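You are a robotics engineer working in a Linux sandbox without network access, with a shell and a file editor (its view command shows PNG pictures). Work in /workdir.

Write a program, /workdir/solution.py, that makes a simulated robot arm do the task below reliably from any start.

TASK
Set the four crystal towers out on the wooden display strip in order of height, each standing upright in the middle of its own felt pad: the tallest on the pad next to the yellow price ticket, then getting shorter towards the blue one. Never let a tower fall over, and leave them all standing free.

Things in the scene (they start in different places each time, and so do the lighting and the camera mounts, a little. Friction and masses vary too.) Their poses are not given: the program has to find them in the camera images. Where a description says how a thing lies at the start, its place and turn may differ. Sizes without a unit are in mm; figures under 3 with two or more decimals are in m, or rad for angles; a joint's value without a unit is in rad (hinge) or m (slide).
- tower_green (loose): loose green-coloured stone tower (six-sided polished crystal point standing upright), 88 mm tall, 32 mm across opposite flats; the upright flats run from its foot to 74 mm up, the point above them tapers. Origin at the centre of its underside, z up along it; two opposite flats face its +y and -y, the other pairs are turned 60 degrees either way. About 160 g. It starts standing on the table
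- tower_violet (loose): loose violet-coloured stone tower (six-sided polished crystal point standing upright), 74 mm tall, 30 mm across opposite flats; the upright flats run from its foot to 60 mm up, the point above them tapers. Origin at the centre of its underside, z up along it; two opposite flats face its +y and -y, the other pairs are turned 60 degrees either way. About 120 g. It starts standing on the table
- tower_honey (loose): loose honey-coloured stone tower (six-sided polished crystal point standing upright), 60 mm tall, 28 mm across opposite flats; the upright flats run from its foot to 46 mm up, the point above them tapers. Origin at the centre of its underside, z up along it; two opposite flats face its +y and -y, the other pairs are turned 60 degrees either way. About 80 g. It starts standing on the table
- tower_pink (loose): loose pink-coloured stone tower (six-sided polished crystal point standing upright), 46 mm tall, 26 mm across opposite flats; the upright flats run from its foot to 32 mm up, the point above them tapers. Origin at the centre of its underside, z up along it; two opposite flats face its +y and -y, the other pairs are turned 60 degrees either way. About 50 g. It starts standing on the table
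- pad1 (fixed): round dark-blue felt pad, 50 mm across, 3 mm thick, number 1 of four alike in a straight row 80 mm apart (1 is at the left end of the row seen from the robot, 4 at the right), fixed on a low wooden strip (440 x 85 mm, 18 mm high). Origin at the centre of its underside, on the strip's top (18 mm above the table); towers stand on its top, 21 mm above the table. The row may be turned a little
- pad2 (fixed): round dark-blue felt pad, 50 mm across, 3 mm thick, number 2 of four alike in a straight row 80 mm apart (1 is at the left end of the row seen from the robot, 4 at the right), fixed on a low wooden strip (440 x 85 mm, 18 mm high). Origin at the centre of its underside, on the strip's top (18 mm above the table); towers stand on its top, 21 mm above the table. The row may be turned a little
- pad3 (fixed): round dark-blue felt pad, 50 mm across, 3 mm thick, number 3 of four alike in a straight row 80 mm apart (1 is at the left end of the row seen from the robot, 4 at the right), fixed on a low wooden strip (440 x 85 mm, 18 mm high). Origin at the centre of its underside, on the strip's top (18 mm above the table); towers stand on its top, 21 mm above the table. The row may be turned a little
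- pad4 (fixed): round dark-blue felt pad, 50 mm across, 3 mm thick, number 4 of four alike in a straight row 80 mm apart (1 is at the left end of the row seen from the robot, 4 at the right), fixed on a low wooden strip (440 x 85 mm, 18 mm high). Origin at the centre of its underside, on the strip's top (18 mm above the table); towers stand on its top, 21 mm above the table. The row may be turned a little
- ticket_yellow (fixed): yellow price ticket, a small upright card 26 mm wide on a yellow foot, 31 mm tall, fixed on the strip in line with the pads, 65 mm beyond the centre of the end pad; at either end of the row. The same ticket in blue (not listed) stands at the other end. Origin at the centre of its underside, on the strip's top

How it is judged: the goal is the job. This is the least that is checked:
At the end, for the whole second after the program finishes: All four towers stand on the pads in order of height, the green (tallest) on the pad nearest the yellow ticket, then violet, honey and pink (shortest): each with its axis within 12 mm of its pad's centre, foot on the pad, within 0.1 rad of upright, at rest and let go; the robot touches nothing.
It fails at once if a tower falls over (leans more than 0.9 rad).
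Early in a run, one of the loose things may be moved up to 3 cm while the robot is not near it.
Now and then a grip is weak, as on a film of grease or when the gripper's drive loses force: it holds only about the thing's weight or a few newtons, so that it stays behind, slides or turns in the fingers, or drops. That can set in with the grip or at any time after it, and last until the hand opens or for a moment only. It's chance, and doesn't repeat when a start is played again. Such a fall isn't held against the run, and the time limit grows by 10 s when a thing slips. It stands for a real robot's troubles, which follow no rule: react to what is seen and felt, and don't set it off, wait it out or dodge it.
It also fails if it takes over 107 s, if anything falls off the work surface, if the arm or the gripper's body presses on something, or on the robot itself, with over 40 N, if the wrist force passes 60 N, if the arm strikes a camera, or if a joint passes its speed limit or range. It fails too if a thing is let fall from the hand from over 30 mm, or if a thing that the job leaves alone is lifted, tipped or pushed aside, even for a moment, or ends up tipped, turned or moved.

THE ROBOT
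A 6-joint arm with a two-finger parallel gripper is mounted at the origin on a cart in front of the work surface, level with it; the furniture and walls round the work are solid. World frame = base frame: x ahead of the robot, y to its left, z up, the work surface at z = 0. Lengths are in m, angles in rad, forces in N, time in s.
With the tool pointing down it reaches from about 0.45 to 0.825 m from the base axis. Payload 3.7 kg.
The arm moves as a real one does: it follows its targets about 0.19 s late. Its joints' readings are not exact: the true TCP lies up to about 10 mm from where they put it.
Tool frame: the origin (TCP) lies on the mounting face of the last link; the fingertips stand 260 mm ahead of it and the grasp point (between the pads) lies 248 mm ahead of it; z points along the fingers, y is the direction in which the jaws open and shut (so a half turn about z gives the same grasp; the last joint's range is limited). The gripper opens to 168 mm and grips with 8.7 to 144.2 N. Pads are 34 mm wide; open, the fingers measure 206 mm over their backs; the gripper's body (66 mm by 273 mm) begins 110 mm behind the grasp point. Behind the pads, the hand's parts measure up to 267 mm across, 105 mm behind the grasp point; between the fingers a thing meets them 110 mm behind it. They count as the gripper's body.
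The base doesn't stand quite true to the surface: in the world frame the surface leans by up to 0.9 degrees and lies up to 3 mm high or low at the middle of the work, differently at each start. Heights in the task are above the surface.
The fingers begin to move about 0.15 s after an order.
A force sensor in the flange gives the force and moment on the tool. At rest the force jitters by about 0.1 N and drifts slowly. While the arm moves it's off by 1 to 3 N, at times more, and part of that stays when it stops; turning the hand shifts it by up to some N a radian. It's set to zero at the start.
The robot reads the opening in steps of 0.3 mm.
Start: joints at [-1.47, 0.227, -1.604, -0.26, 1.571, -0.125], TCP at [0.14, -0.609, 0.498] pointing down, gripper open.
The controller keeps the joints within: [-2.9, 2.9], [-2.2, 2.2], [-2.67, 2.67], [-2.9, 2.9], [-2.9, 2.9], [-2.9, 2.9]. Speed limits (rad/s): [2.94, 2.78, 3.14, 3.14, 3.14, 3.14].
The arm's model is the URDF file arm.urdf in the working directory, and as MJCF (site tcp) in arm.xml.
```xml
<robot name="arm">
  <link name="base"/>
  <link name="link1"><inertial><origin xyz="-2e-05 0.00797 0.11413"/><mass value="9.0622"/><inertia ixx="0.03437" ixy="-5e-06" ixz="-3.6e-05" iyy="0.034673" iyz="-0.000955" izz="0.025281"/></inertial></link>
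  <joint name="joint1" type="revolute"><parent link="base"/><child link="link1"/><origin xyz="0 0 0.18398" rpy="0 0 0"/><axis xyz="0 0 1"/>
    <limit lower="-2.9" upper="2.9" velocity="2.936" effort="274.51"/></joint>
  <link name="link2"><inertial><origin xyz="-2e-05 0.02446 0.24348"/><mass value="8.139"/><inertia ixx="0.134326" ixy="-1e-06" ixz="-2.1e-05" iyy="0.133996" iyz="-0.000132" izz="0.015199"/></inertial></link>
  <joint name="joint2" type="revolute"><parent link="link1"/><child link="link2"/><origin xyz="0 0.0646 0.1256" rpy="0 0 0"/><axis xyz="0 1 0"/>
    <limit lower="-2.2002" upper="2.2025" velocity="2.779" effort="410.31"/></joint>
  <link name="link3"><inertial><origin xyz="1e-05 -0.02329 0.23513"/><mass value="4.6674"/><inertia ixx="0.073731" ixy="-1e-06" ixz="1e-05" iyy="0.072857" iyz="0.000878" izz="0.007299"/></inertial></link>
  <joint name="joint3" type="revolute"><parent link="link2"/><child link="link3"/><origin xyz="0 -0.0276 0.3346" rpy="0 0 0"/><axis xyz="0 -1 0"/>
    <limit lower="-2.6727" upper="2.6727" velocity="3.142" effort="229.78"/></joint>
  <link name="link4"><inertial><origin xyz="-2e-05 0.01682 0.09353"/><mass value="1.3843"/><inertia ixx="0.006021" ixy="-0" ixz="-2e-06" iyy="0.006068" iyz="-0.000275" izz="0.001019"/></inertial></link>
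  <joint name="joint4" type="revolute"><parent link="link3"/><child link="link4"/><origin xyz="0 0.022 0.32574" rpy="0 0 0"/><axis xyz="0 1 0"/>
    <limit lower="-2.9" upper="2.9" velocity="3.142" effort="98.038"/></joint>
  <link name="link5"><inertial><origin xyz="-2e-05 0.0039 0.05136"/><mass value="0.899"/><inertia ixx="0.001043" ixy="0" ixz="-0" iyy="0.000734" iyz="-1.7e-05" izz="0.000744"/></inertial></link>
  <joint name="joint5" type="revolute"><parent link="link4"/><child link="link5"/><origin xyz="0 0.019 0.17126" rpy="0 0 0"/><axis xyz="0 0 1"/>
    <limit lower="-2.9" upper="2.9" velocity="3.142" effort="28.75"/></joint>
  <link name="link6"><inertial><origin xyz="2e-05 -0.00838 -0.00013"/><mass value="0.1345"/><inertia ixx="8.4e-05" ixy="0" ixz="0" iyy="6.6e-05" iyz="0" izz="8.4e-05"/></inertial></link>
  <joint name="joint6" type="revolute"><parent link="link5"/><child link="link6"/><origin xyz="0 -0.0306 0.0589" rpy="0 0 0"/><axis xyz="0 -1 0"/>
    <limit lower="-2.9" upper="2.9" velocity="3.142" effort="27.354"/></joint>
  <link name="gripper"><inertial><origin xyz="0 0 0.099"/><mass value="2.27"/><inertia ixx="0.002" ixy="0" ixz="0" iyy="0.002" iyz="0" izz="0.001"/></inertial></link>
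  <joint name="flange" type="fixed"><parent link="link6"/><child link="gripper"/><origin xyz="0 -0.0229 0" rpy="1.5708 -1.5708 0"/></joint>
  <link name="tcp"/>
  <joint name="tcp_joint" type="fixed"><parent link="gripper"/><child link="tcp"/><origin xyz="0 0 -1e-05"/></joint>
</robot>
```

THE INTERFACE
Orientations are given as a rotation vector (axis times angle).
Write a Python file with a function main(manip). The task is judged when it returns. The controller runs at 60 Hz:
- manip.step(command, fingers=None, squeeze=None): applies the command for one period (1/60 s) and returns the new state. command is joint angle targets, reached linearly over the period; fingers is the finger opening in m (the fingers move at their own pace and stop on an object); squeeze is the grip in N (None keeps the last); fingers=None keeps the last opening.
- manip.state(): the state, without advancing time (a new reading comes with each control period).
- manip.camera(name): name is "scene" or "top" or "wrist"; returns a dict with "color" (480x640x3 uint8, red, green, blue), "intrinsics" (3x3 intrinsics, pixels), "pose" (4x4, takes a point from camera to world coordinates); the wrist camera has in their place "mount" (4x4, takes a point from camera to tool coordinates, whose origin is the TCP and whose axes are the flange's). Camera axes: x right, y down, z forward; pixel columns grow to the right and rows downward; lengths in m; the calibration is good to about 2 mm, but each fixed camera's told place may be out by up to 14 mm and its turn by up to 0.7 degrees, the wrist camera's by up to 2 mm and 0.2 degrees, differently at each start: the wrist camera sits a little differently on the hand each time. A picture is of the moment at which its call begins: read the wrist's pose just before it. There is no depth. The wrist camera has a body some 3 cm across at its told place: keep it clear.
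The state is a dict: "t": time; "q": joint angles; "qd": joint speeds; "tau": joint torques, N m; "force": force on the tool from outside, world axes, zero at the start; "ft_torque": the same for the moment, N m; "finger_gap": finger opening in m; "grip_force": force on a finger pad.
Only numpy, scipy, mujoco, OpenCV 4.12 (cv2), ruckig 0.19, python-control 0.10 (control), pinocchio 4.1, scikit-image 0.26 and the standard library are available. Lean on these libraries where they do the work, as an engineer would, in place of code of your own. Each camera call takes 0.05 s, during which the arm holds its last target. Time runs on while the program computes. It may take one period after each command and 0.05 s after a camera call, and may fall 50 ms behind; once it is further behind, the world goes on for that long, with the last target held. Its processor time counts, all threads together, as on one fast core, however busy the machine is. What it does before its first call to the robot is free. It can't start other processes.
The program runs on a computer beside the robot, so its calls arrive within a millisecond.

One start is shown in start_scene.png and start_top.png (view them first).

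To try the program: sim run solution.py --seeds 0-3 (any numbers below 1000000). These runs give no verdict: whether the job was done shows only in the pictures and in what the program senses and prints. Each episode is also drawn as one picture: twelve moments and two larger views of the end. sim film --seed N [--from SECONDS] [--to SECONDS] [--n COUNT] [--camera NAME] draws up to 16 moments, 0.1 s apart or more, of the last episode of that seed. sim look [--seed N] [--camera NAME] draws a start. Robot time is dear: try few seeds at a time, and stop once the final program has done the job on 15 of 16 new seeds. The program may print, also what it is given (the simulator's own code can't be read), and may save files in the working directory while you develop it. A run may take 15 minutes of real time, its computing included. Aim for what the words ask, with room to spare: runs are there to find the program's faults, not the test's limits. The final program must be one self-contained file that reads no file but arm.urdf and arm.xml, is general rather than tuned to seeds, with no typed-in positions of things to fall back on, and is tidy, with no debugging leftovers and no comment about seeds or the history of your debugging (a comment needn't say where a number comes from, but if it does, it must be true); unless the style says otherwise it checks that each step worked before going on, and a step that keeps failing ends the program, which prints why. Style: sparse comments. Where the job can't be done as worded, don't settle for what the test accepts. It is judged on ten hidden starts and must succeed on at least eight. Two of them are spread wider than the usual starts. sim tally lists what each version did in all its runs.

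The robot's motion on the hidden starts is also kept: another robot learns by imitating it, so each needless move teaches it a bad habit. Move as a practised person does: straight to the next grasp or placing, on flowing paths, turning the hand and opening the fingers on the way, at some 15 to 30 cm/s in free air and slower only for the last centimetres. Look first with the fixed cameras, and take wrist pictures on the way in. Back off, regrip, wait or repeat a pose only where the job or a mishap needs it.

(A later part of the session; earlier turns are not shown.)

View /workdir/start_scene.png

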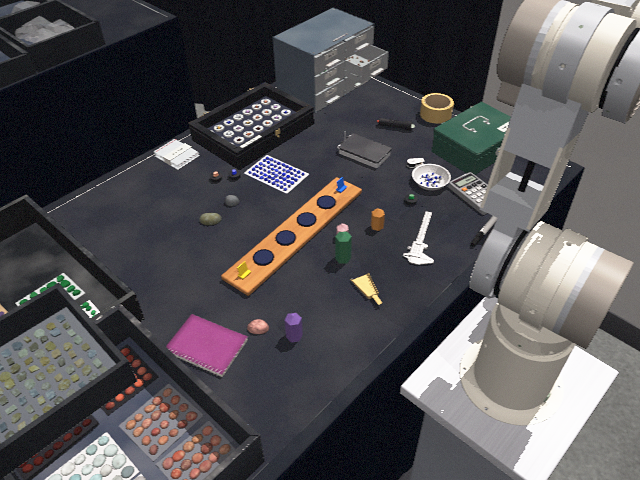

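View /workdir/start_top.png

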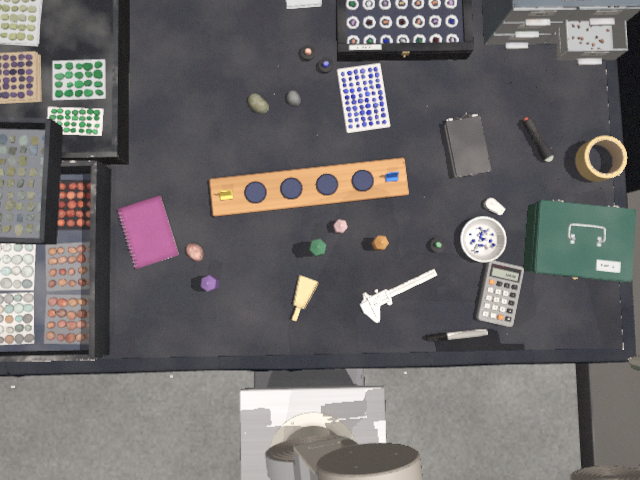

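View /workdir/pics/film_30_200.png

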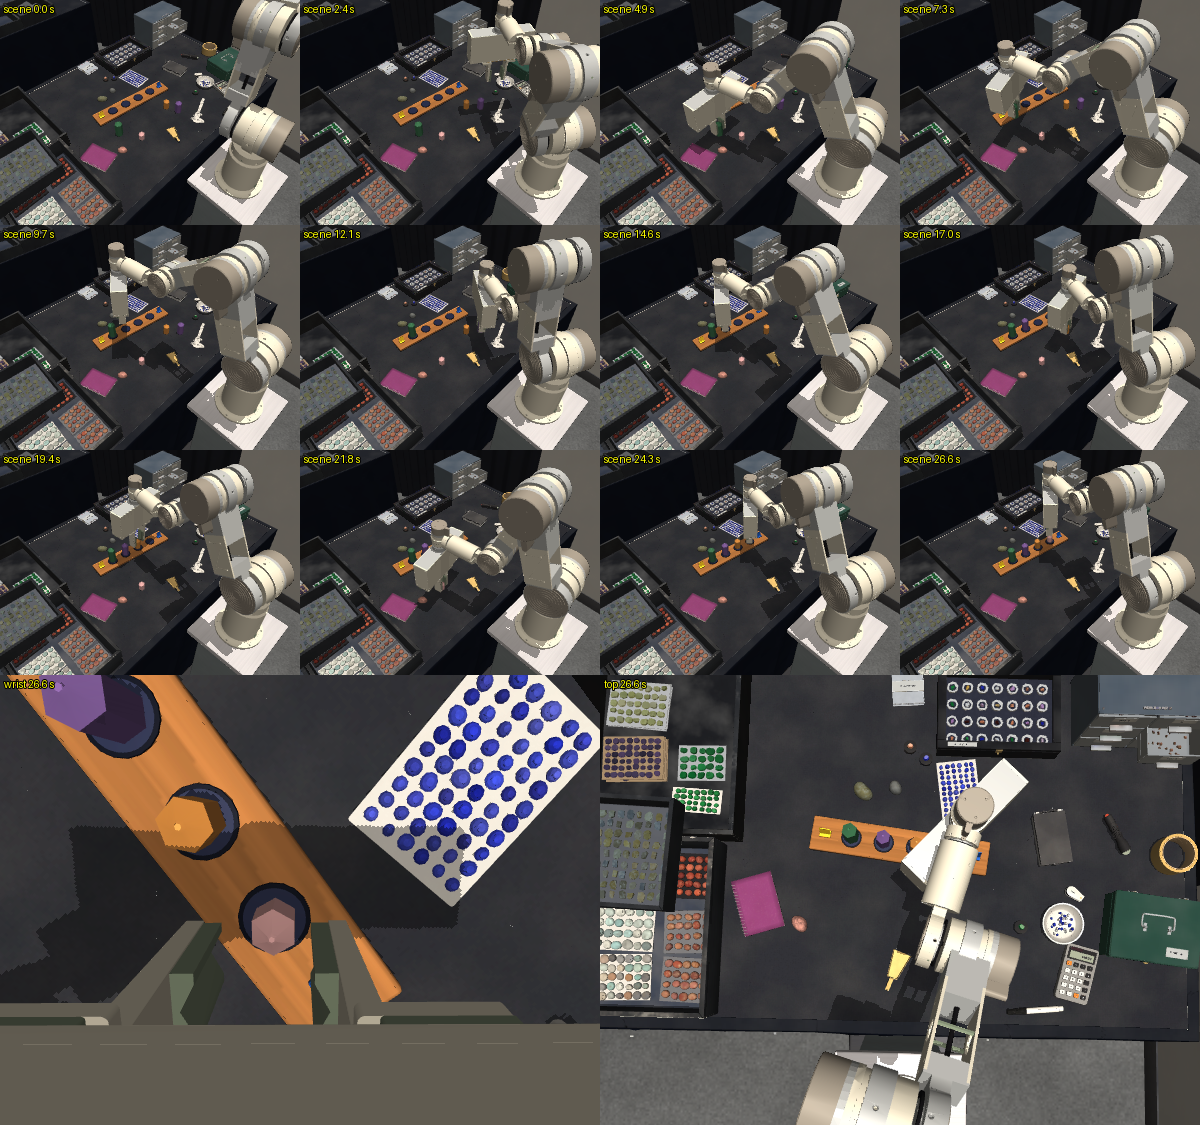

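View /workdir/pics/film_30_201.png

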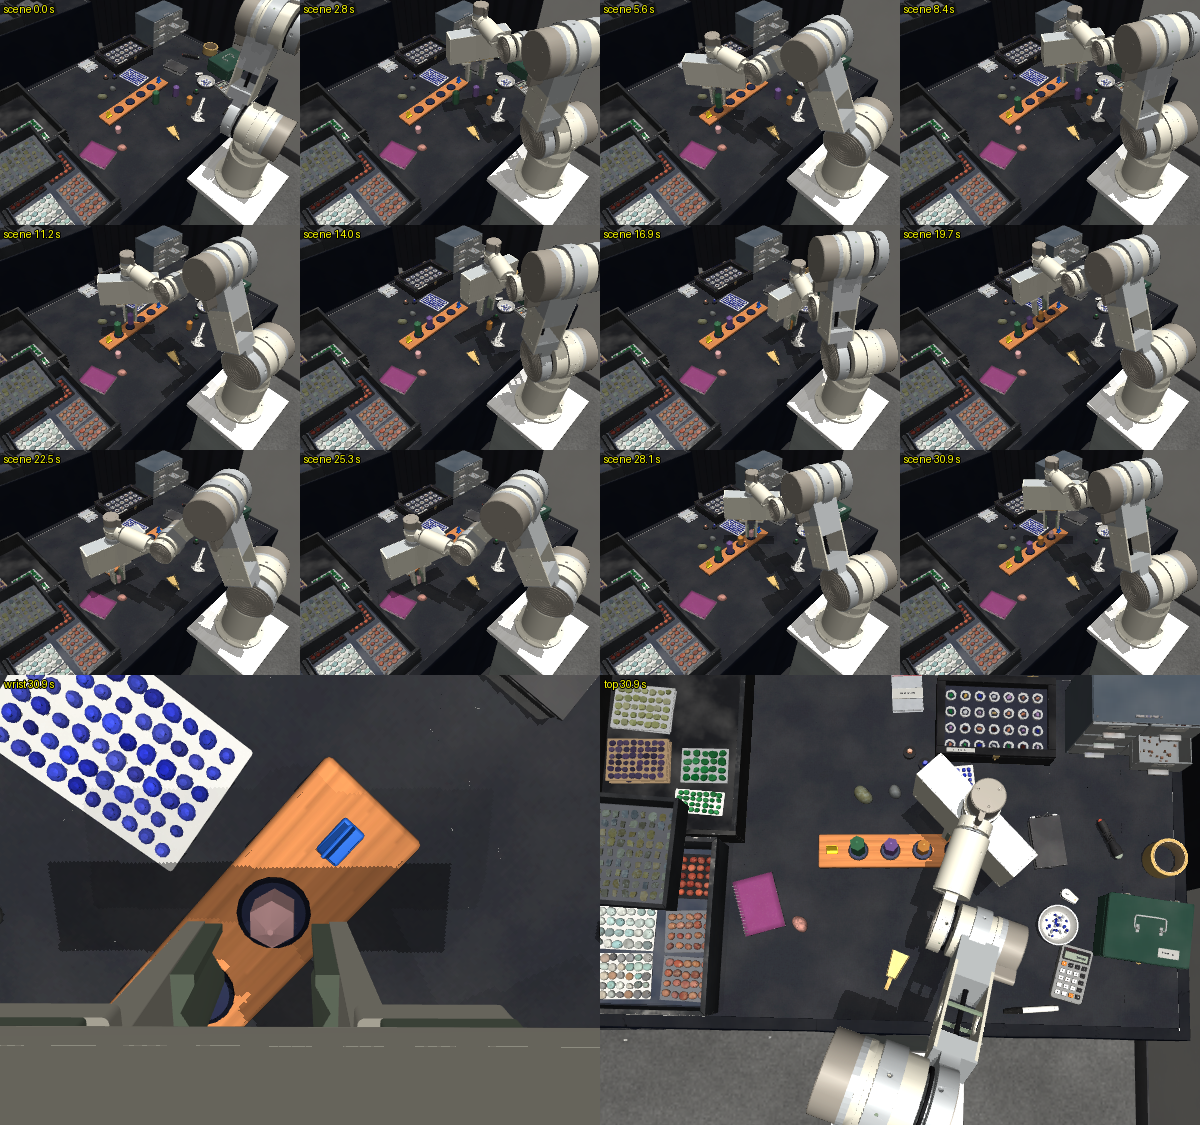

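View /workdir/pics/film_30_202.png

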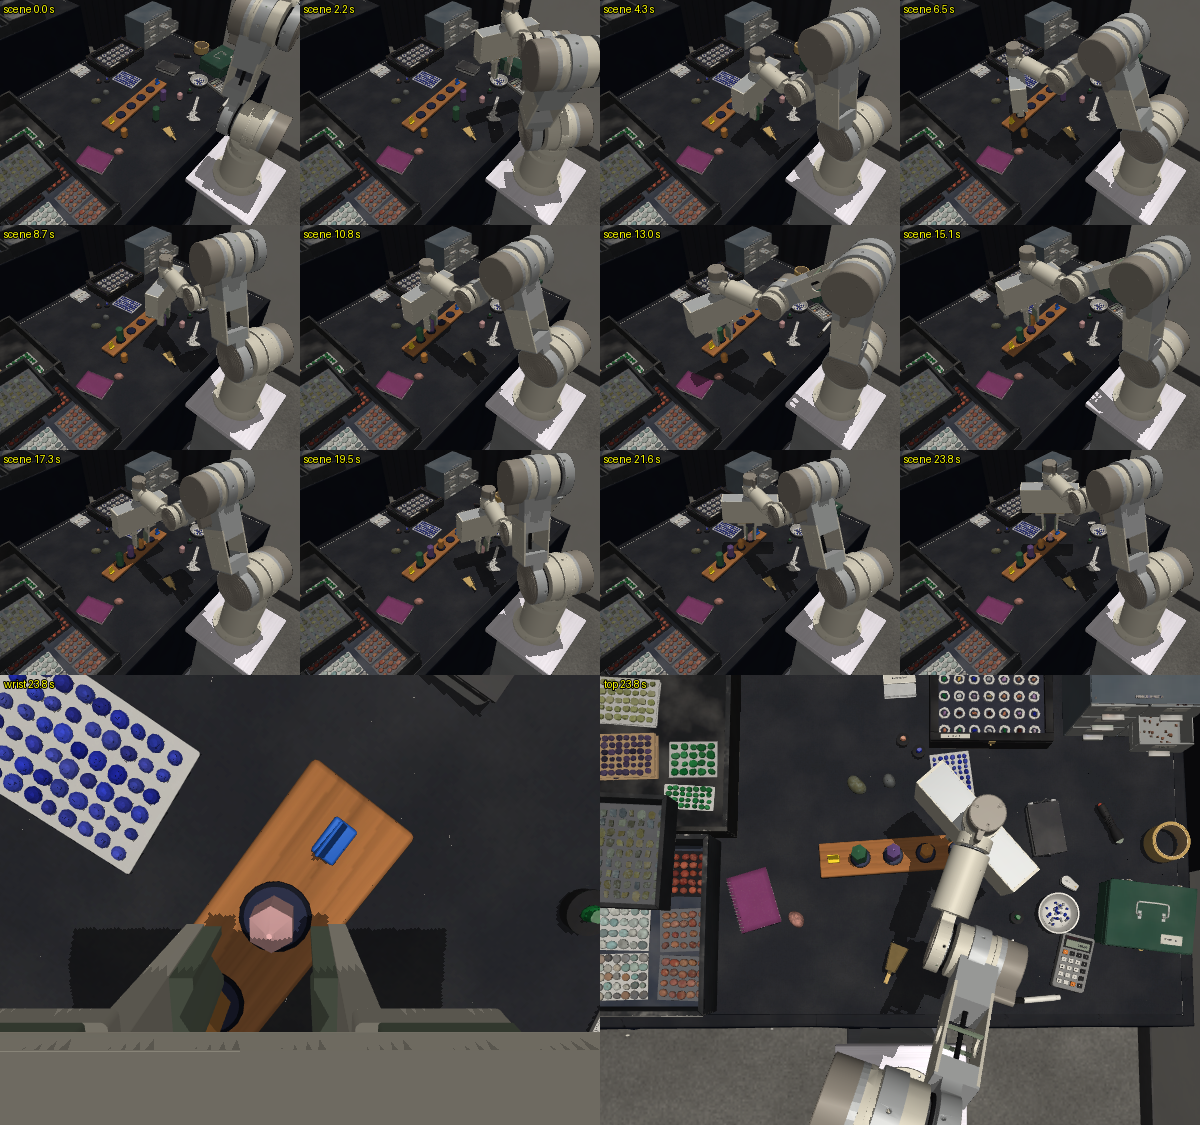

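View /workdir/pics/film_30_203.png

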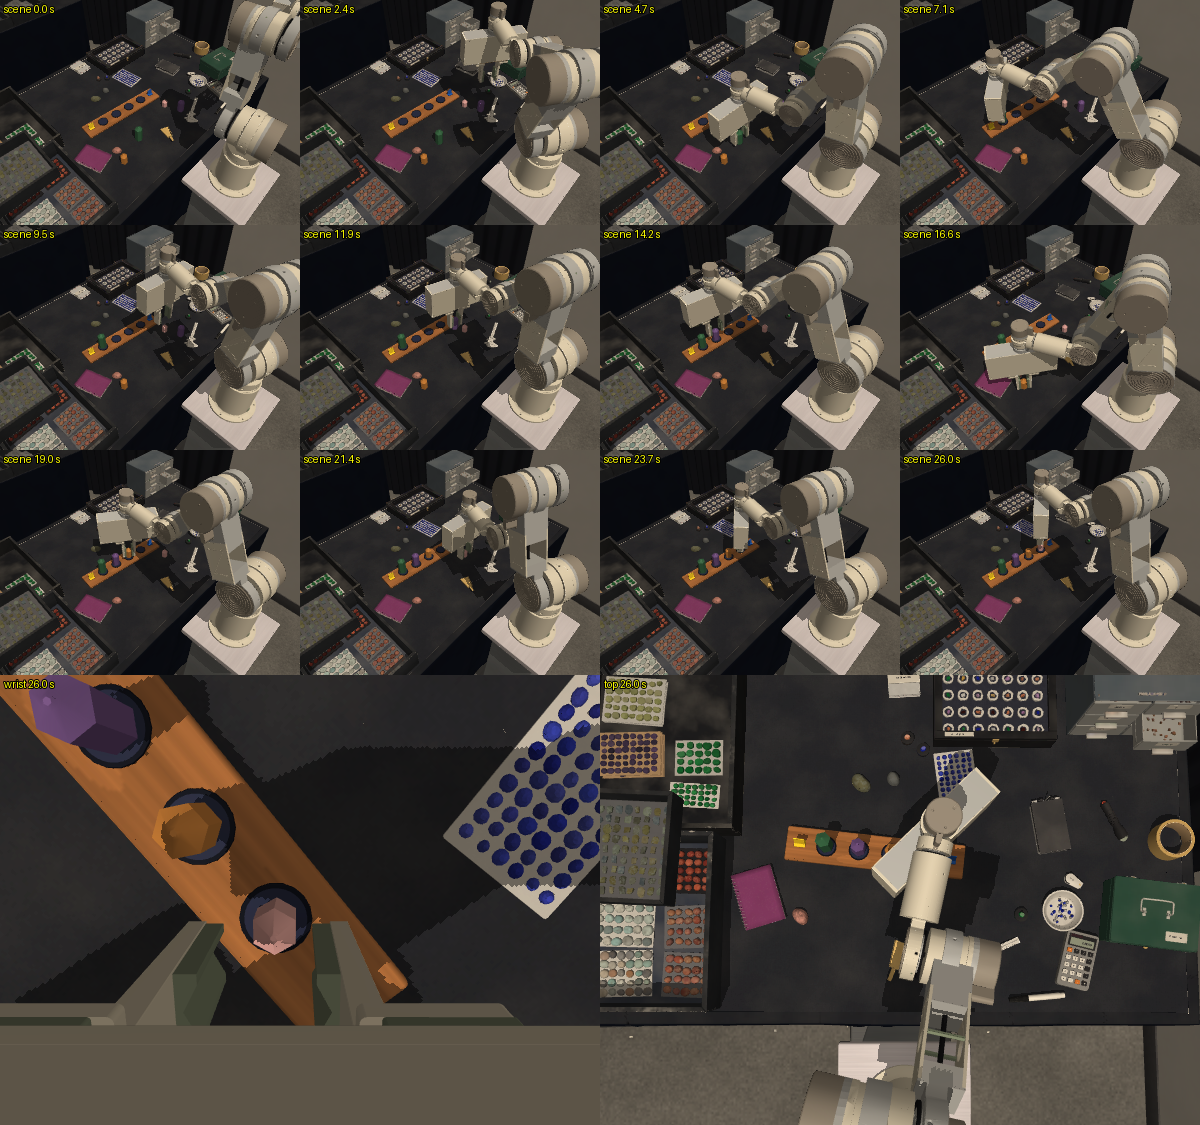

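```bash
cd /workdir && sim run solution.py --seeds 204-207
```

```text
seed 204: ran (23.61 s, 0.09 s of it while the program computed)
  peaks (forces smoothed over 0.04 s; joint_speed as a share of its limit): {'wrist_N': 17.77, 'joint_speed': 0.33}
  printed:
    green tower placed, seen 1.8 mm from the middle of its pad
    violet tower placed, seen 1.5 mm from the middle of its pad
    honey tower placed, seen 1.9 mm from the middle of its pad
    pink tower placed, seen 1.1 mm from the middle of its pad
seed 205: ran (22.42 s, 0.1 s of it while the program computed)
  peaks (forces smoothed over 0.04 s; joint_speed as a share of its limit): {'wrist_N': 20.39, 'joint_speed': 0.43}
  printed:
    green tower placed, seen 1.5 mm from the middle of its pad
    violet tower placed, seen 2.0 mm from the middle of its pad
    honey tower placed, seen 2.0 mm from the middle of its pad
    pink tower placed, seen 1.7 mm from the middle of its pad
seed 206: ran (23.97 s, 0.08 s of it while the program computed)
  peaks (forces smoothed over 0.04 s; joint_speed as a share of its limit): {'wrist_N': 16.15, 'joint_speed': 0.33}
  printed:
    green tower placed, seen 1.8 mm from the middle of its pad
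    violet tower placed, seen 1.4 mm from the middle of its pad
    honey tower placed, seen 1.1 mm from the middle of its pad
    pink tower placed, seen 1.0 mm from the middle of its pad
seed 207: ran (25.47 s, 0.09 s of it while the program computed)
  peaks (forces smoothed over 0.04 s; joint_speed as a share of its limit): {'wrist_N': 17.87, 'joint_speed': 0.49}
  printed:
    green tower placed, seen 2.5 mm from the middle of its pad
    violet tower: it or its neighbour is not where the hand was aimed
    violet tower placed, seen 1.4 mm from the middle of its pad
    honey tower placed, seen 1.4 mm from the middle of its pad
    pink tower placed, seen 1.1 mm from the middle of its pad
seed 204 drawn, picture: /workdir/pics/film_34_204.png
seed 205 drawn, picture: /workdir/pics/film_34_205.png
seed 206 drawn, picture: /workdir/pics/film_34_206.png
seed 207 drawn, picture: /workdir/pics/film_34_207.png
4 run
```

```bash
cd /workdir && cat > ends.py <<'E'
import cv2,sys,glob,numpy as np
ims=[]
for s in sys.argv[1:]:
    im=cv2.imread(sorted(glob.glob(f'pics/film_*_{s}.png'))[-1]); ims.append(np.hstack([im[675:],cv2.resize(im[450:675,900:],(600,450))]))
cv2.imwrite('ends.png',np.vstack(ims))
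E
python ends.py 204 205 206 207
```

View /workdir/ends.png

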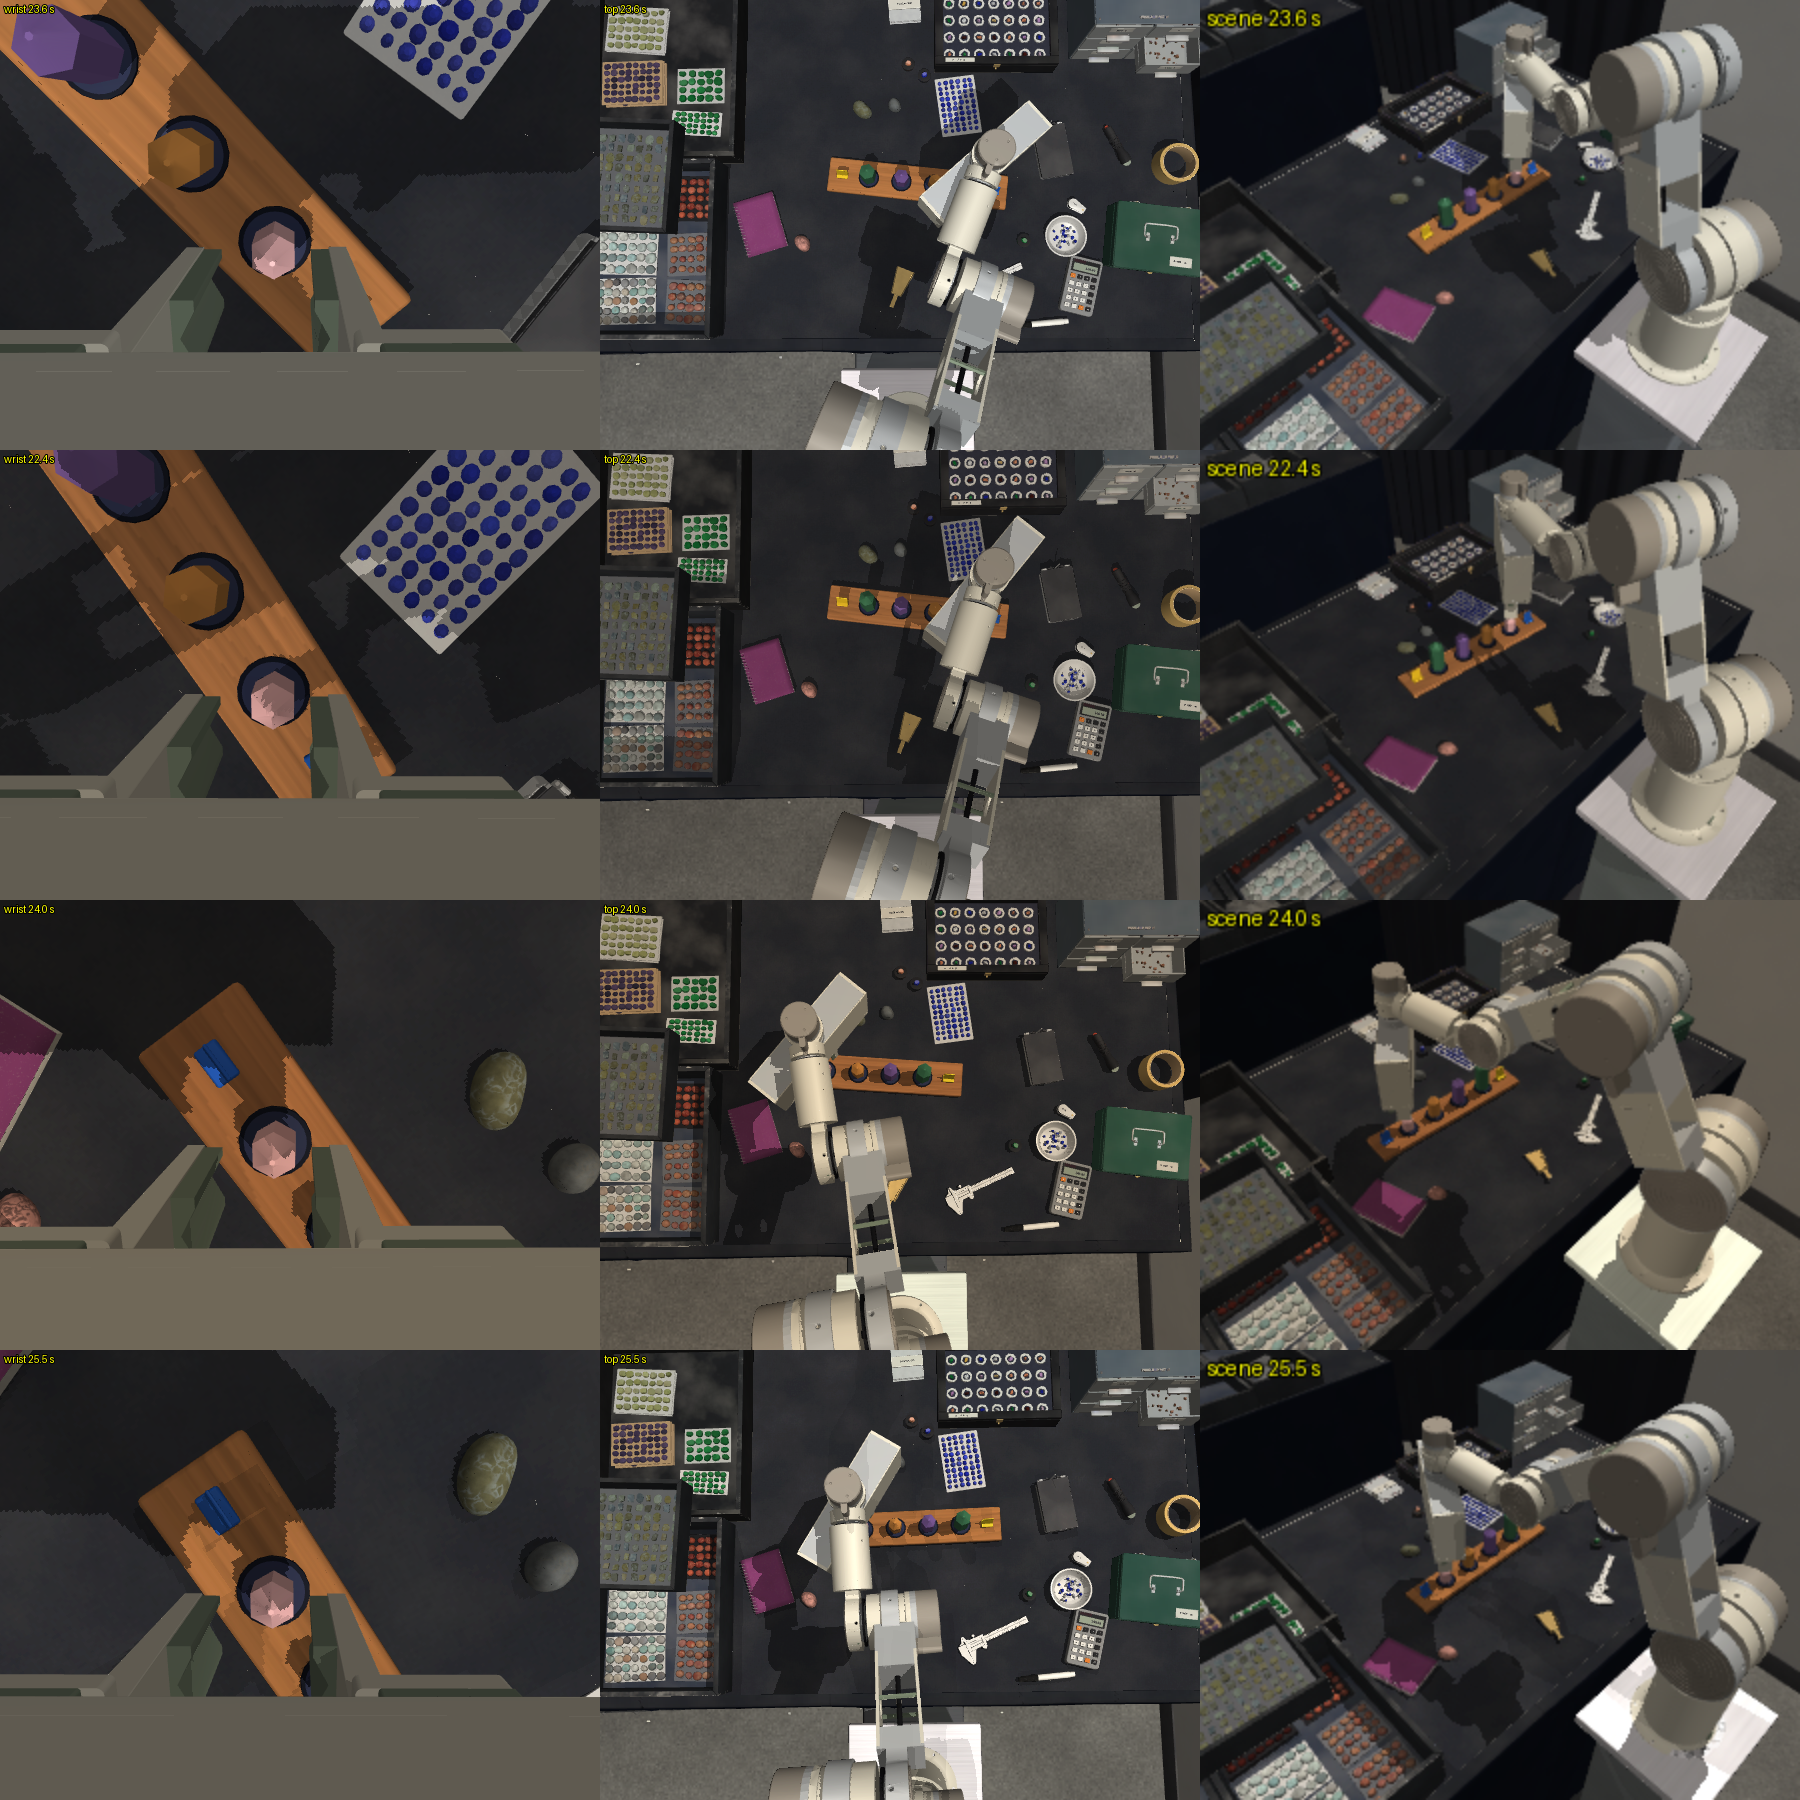

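```bash
cd /workdir && sim run solution.py --seeds 208-211 && python ends.py 208 209 210 211
```

View /workdir/ends.png

```text
seed 208: ran (24.84 s, 0.09 s of it while the program computed)
  peaks (forces smoothed over 0.04 s; joint_speed as a share of its limit): {'wrist_N': 15.42, 'joint_speed': 0.41}
  printed:
    green tower placed, seen 2.9 mm from the middle of its pad
    violet tower placed, seen 1.6 mm from the middle of its pad
    honey tower placed, seen 1.6 mm from the middle of its pad
    pink tower: the grip went weak
    pink tower placed, seen 0.7 mm from the middle of its pad
seed 209: ran (23.84 s, 0.11 s of it while the program computed)
  peaks (forces smoothed over 0.04 s; joint_speed as a share of its limit): {'wrist_N': 15.05, 'joint_speed': 0.4}
  printed:
    green tower placed, seen 2.7 mm from the middle of its pad
    violet tower placed, seen 1.6 mm from the middle of its pad
    honey tower placed, seen 1.0 mm from the middle of its pad
    pink tower placed, seen 1.2 mm from the middle of its pad
seed 210: ran (22.75 s, 0.07 s of it while the program computed)
  peaks (forces smoothed over 0.04 s; joint_speed as a share of its limit): {'wrist_N': 18.82, 'joint_speed': 0.44}
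  printed:
    green tower placed, seen 2.8 mm from the middle of its pad
    violet tower placed, seen 3.1 mm from the middle of its pad
    honey tower placed, seen 1.2 mm from the middle of its pad
    pink tower placed, seen 1.0 mm from the middle of its pad
seed 211: ran (25.52 s, 0.07 s of it while the program computed)
  peaks (forces smoothed over 0.04 s; joint_speed as a share of its limit): {'wrist_N': 17.44, 'joint_speed': 0.41}
  printed:
    green tower placed, seen 2.0 mm from the middle of its pad
    violet tower placed, seen 2.0 mm from the middle of its pad
    honey tower placed, seen 1.3 mm from the middle of its pad
    pink tower placed, seen 1.2 mm from the middle of its pad
seed 208 drawn, picture: /workdir/pics/film_38_208.png
seed 209 drawn, picture: /workdir/pics/film_38_209.png
seed 210 drawn, picture: /workdir/pics/film_38_210.png
seed 211 drawn, picture: /workdir/pics/film_38_211.png
4 run
```

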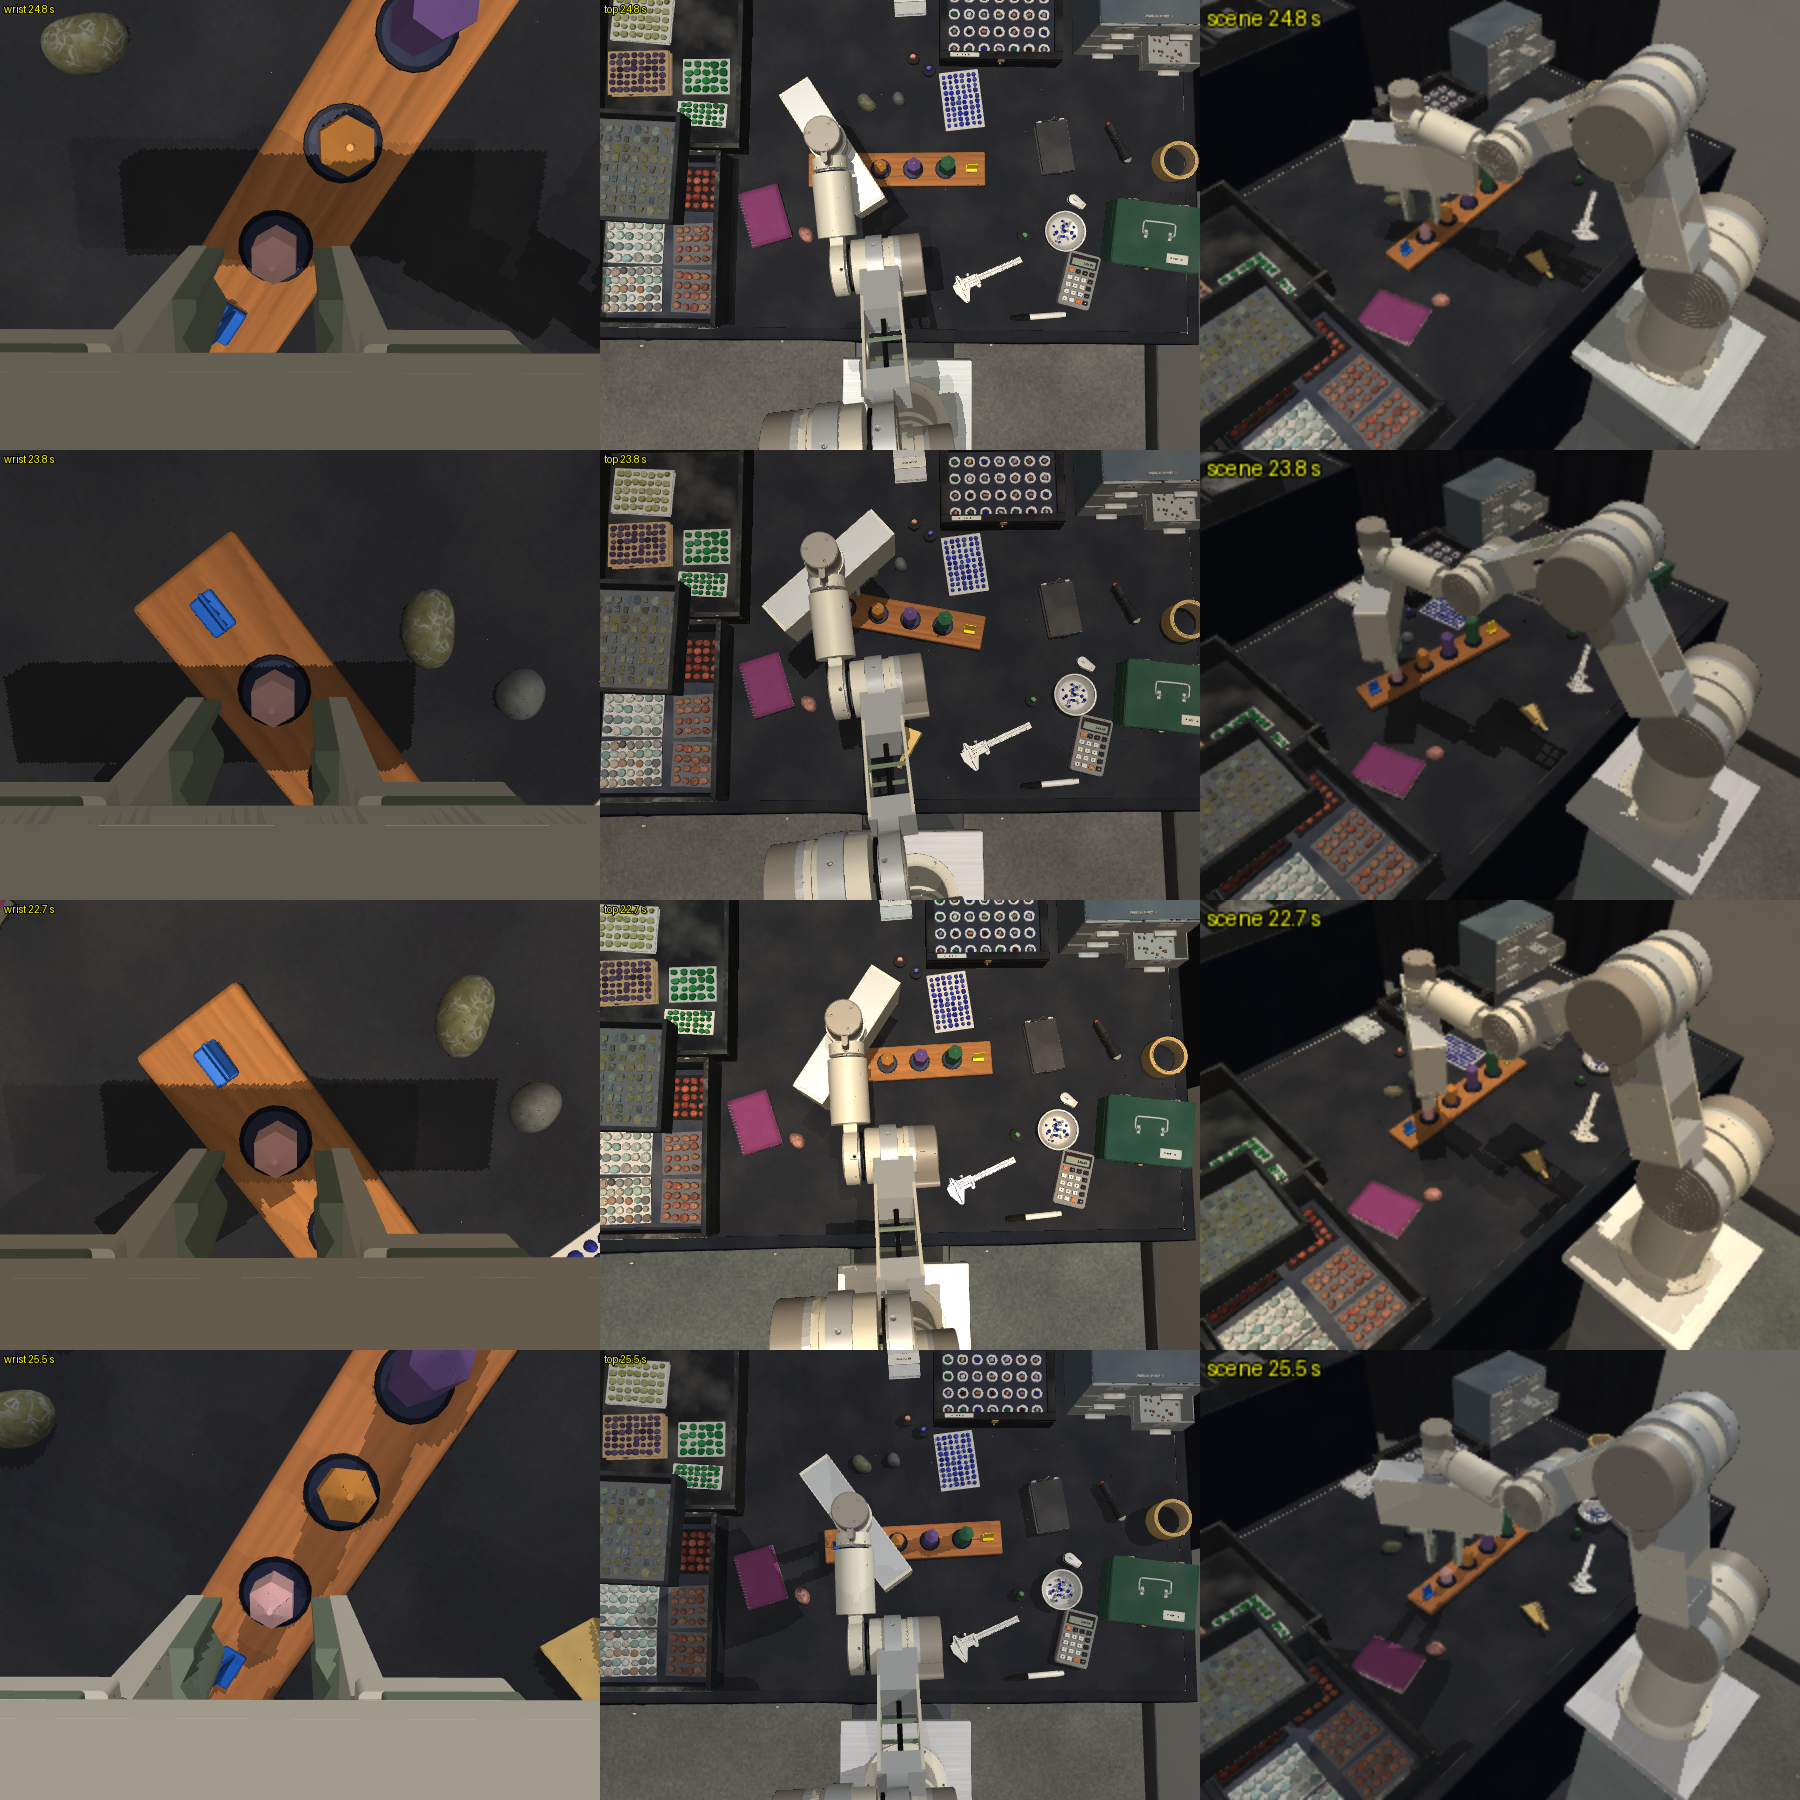

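```bash
cd /workdir && sim run solution.py --seeds 212-215 && python ends.py 212 213 214 215; sim tally; md5sum solution.py
```

View /workdir/ends.png

```text
seed 212: ran (21.86 s, 0.11 s of it while the program computed)
  peaks (forces smoothed over 0.04 s; joint_speed as a share of its limit): {'wrist_N': 18.47, 'joint_speed': 0.4}
  printed:
    green tower placed, seen 1.3 mm from the middle of its pad
    violet tower placed, seen 2.7 mm from the middle of its pad
    honey tower placed, seen 1.5 mm from the middle of its pad
    pink tower placed, seen 1.5 mm from the middle of its pad
seed 213: ran (22.94 s, 0.12 s of it while the program computed)
  peaks (forces smoothed over 0.04 s; joint_speed as a share of its limit): {'wrist_N': 19.23, 'joint_speed': 0.43}
  printed:
    green tower placed, seen 1.2 mm from the middle of its pad
    violet tower placed, seen 1.3 mm from the middle of its pad
    honey tower placed, seen 1.3 mm from the middle of its pad
    pink tower placed, seen 1.1 mm from the middle of its pad
seed 214: ran (23.15 s, 0.08 s of it while the program computed)
  peaks (forces smoothed over 0.04 s; joint_speed as a share of its limit): {'wrist_N': 19.58, 'joint_speed': 0.5}
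  printed:
    green tower placed, seen 2.1 mm from the middle of its pad
    violet tower placed, seen 1.6 mm from the middle of its pad
    honey tower placed, seen 1.9 mm from the middle of its pad
    pink tower placed, seen 1.3 mm from the middle of its pad
seed 215: ran (24.57 s, 0.08 s of it while the program computed)
  peaks (forces smoothed over 0.04 s; joint_speed as a share of its limit): {'wrist_N': 17.35, 'joint_speed': 0.49}
  printed:
    green tower placed, seen 2.3 mm from the middle of its pad
    violet tower placed, seen 2.1 mm from the middle of its pad
    honey tower placed, seen 1.6 mm from the middle of its pad
    pink tower: the grip went weak
    pink tower placed, seen 2.0 mm from the middle of its pad
seed 212 drawn, picture: /workdir/pics/film_42_212.png
seed 213 drawn, picture: /workdir/pics/film_42_213.png
seed 214 drawn, picture: /workdir/pics/film_42_214.png
seed 215 drawn, picture: /workdir/pics/film_42_215.png
4 run
version 1, probe.py: 1 runs, on seeds 1; peak wrist force 0 N, highest fall 0 mm
version 2, probe.py: 2 runs, on seeds 1-2; peak wrist force 2 N, highest fall 0 mm
version 3, dev.py: 1 runs, on seeds 1; peak wrist force 3 N, highest fall 0 mm
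version 4, dev.py: 1 runs, on seeds 1; peak wrist force 25 N, highest fall 0 mm
version 5, dev.py: 6 runs, on seeds 2-7; peak wrist force 19 N, highest fall 0 mm
version 6, dev.py: 6 runs, on seeds 2-7; peak wrist force 20 N, highest fall 0 mm
version 7, dev_lay.py: 1 runs, on seeds 3; peak wrist force 40 N, highest fall 0 mm
version 8, dev.py: 8 runs, on seeds 100-107; peak wrist force 25 N, highest fall 0 mm
version 9, solution.py as it stands: 16 runs, on seeds 200-215; peak wrist force 21 N, highest fall 0 mm
3e45ba4702a948be8b9412c5070070cb  solution.py
```

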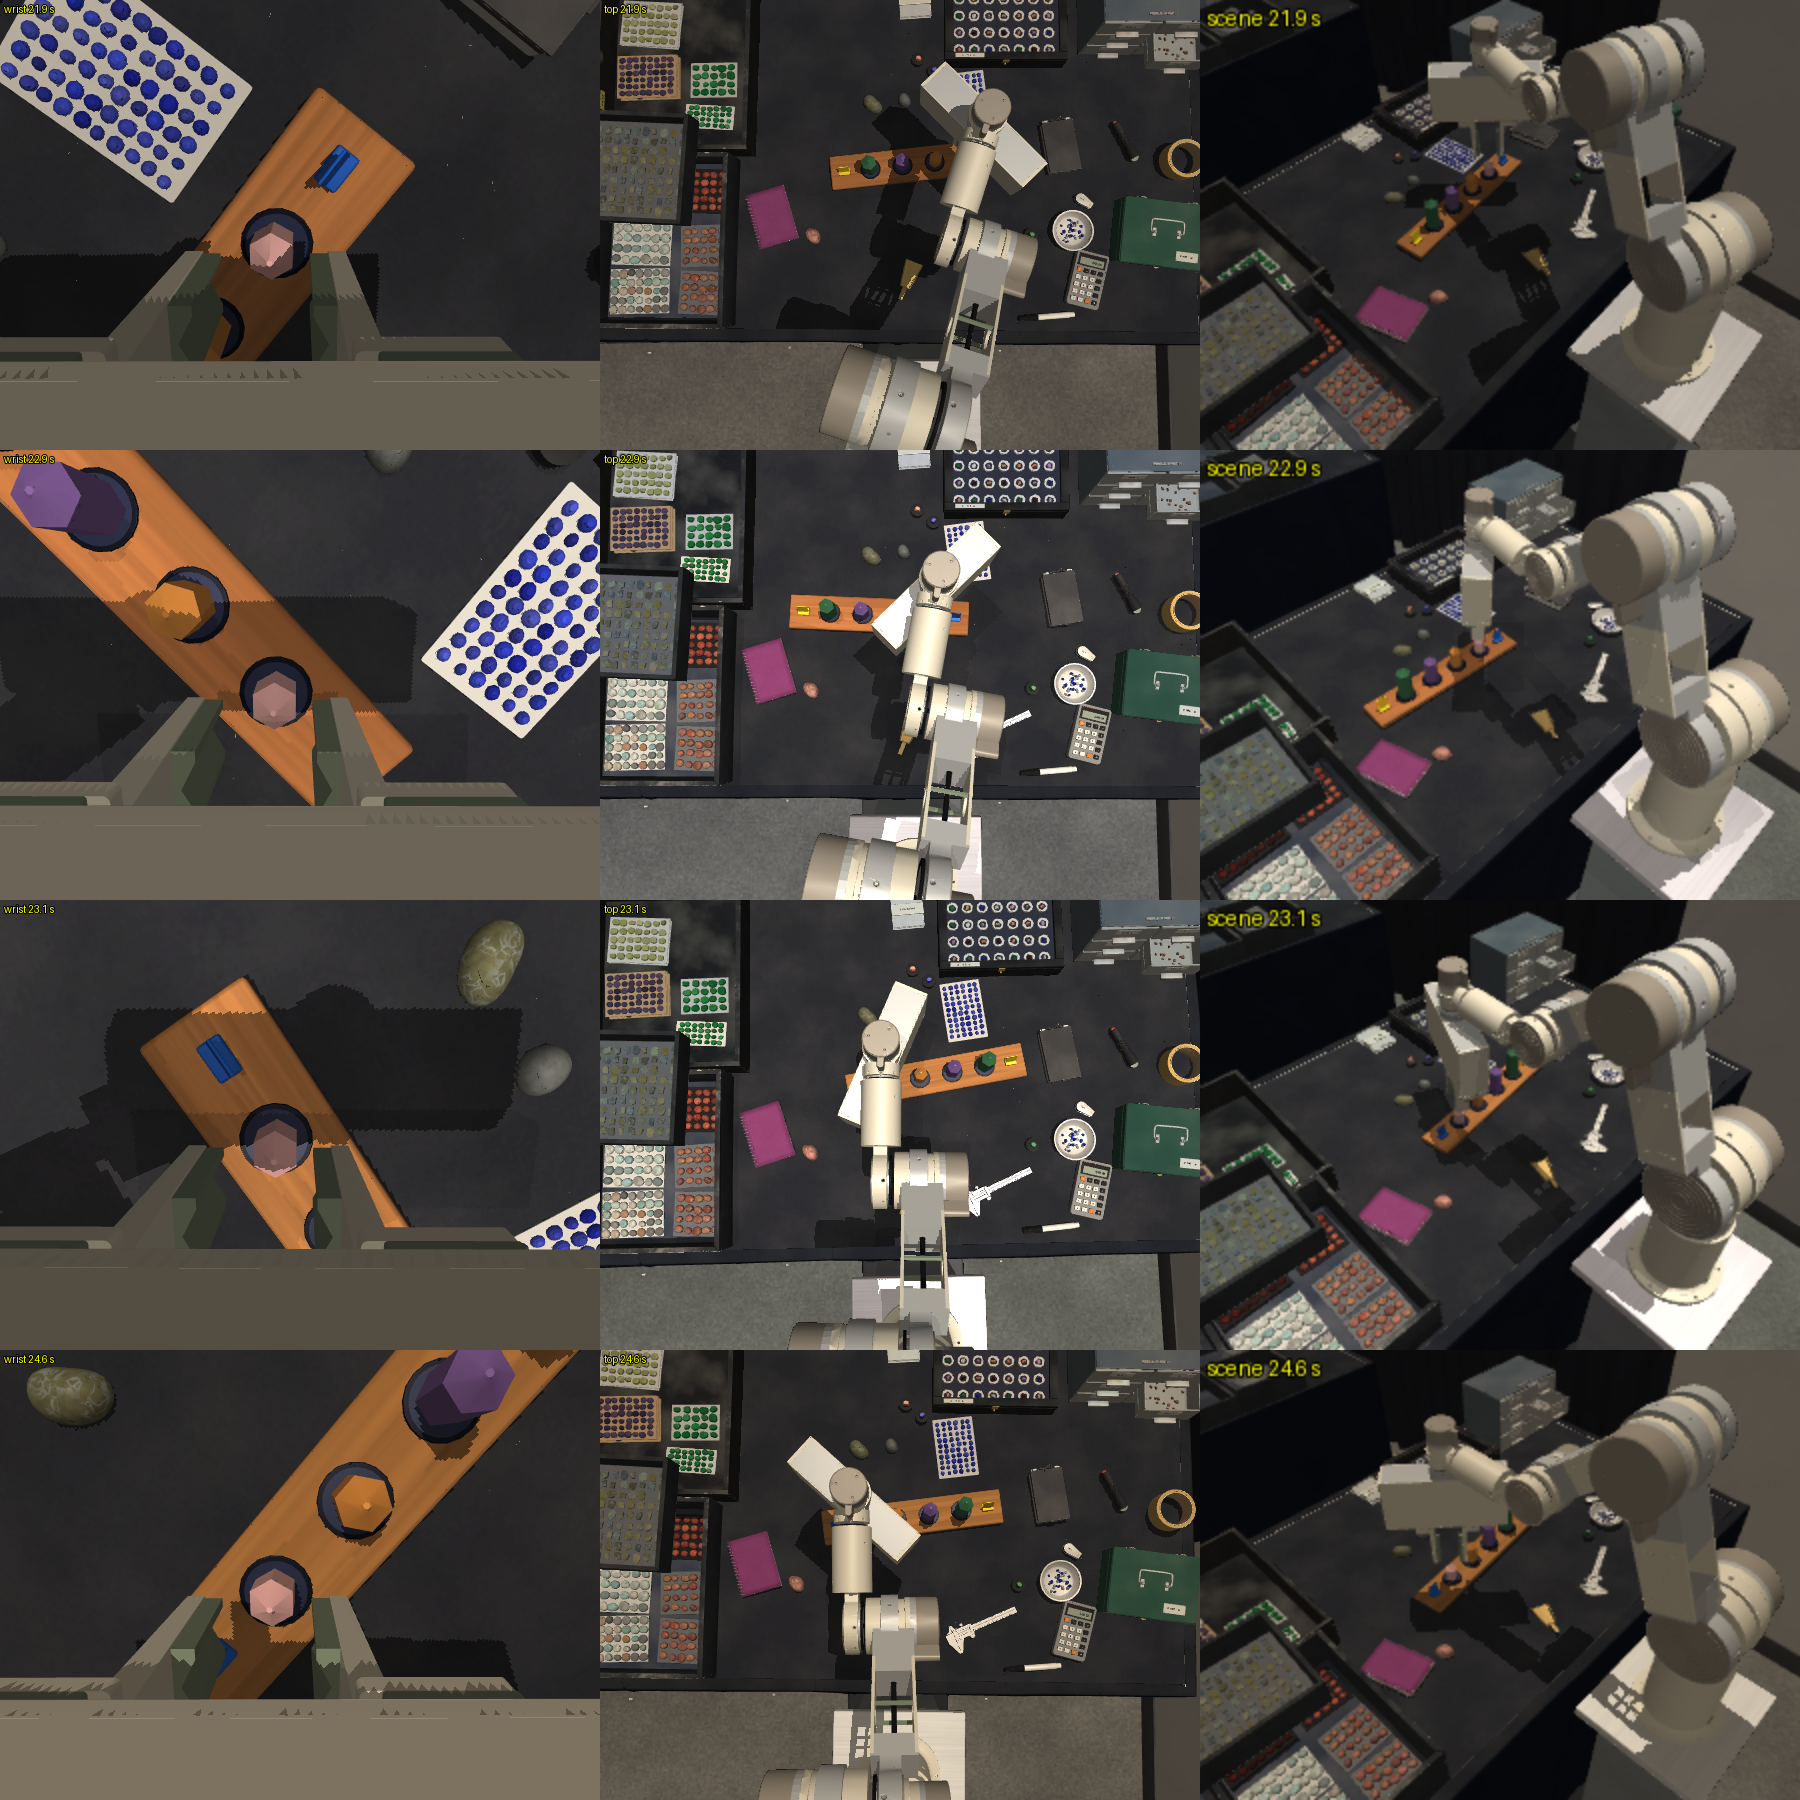

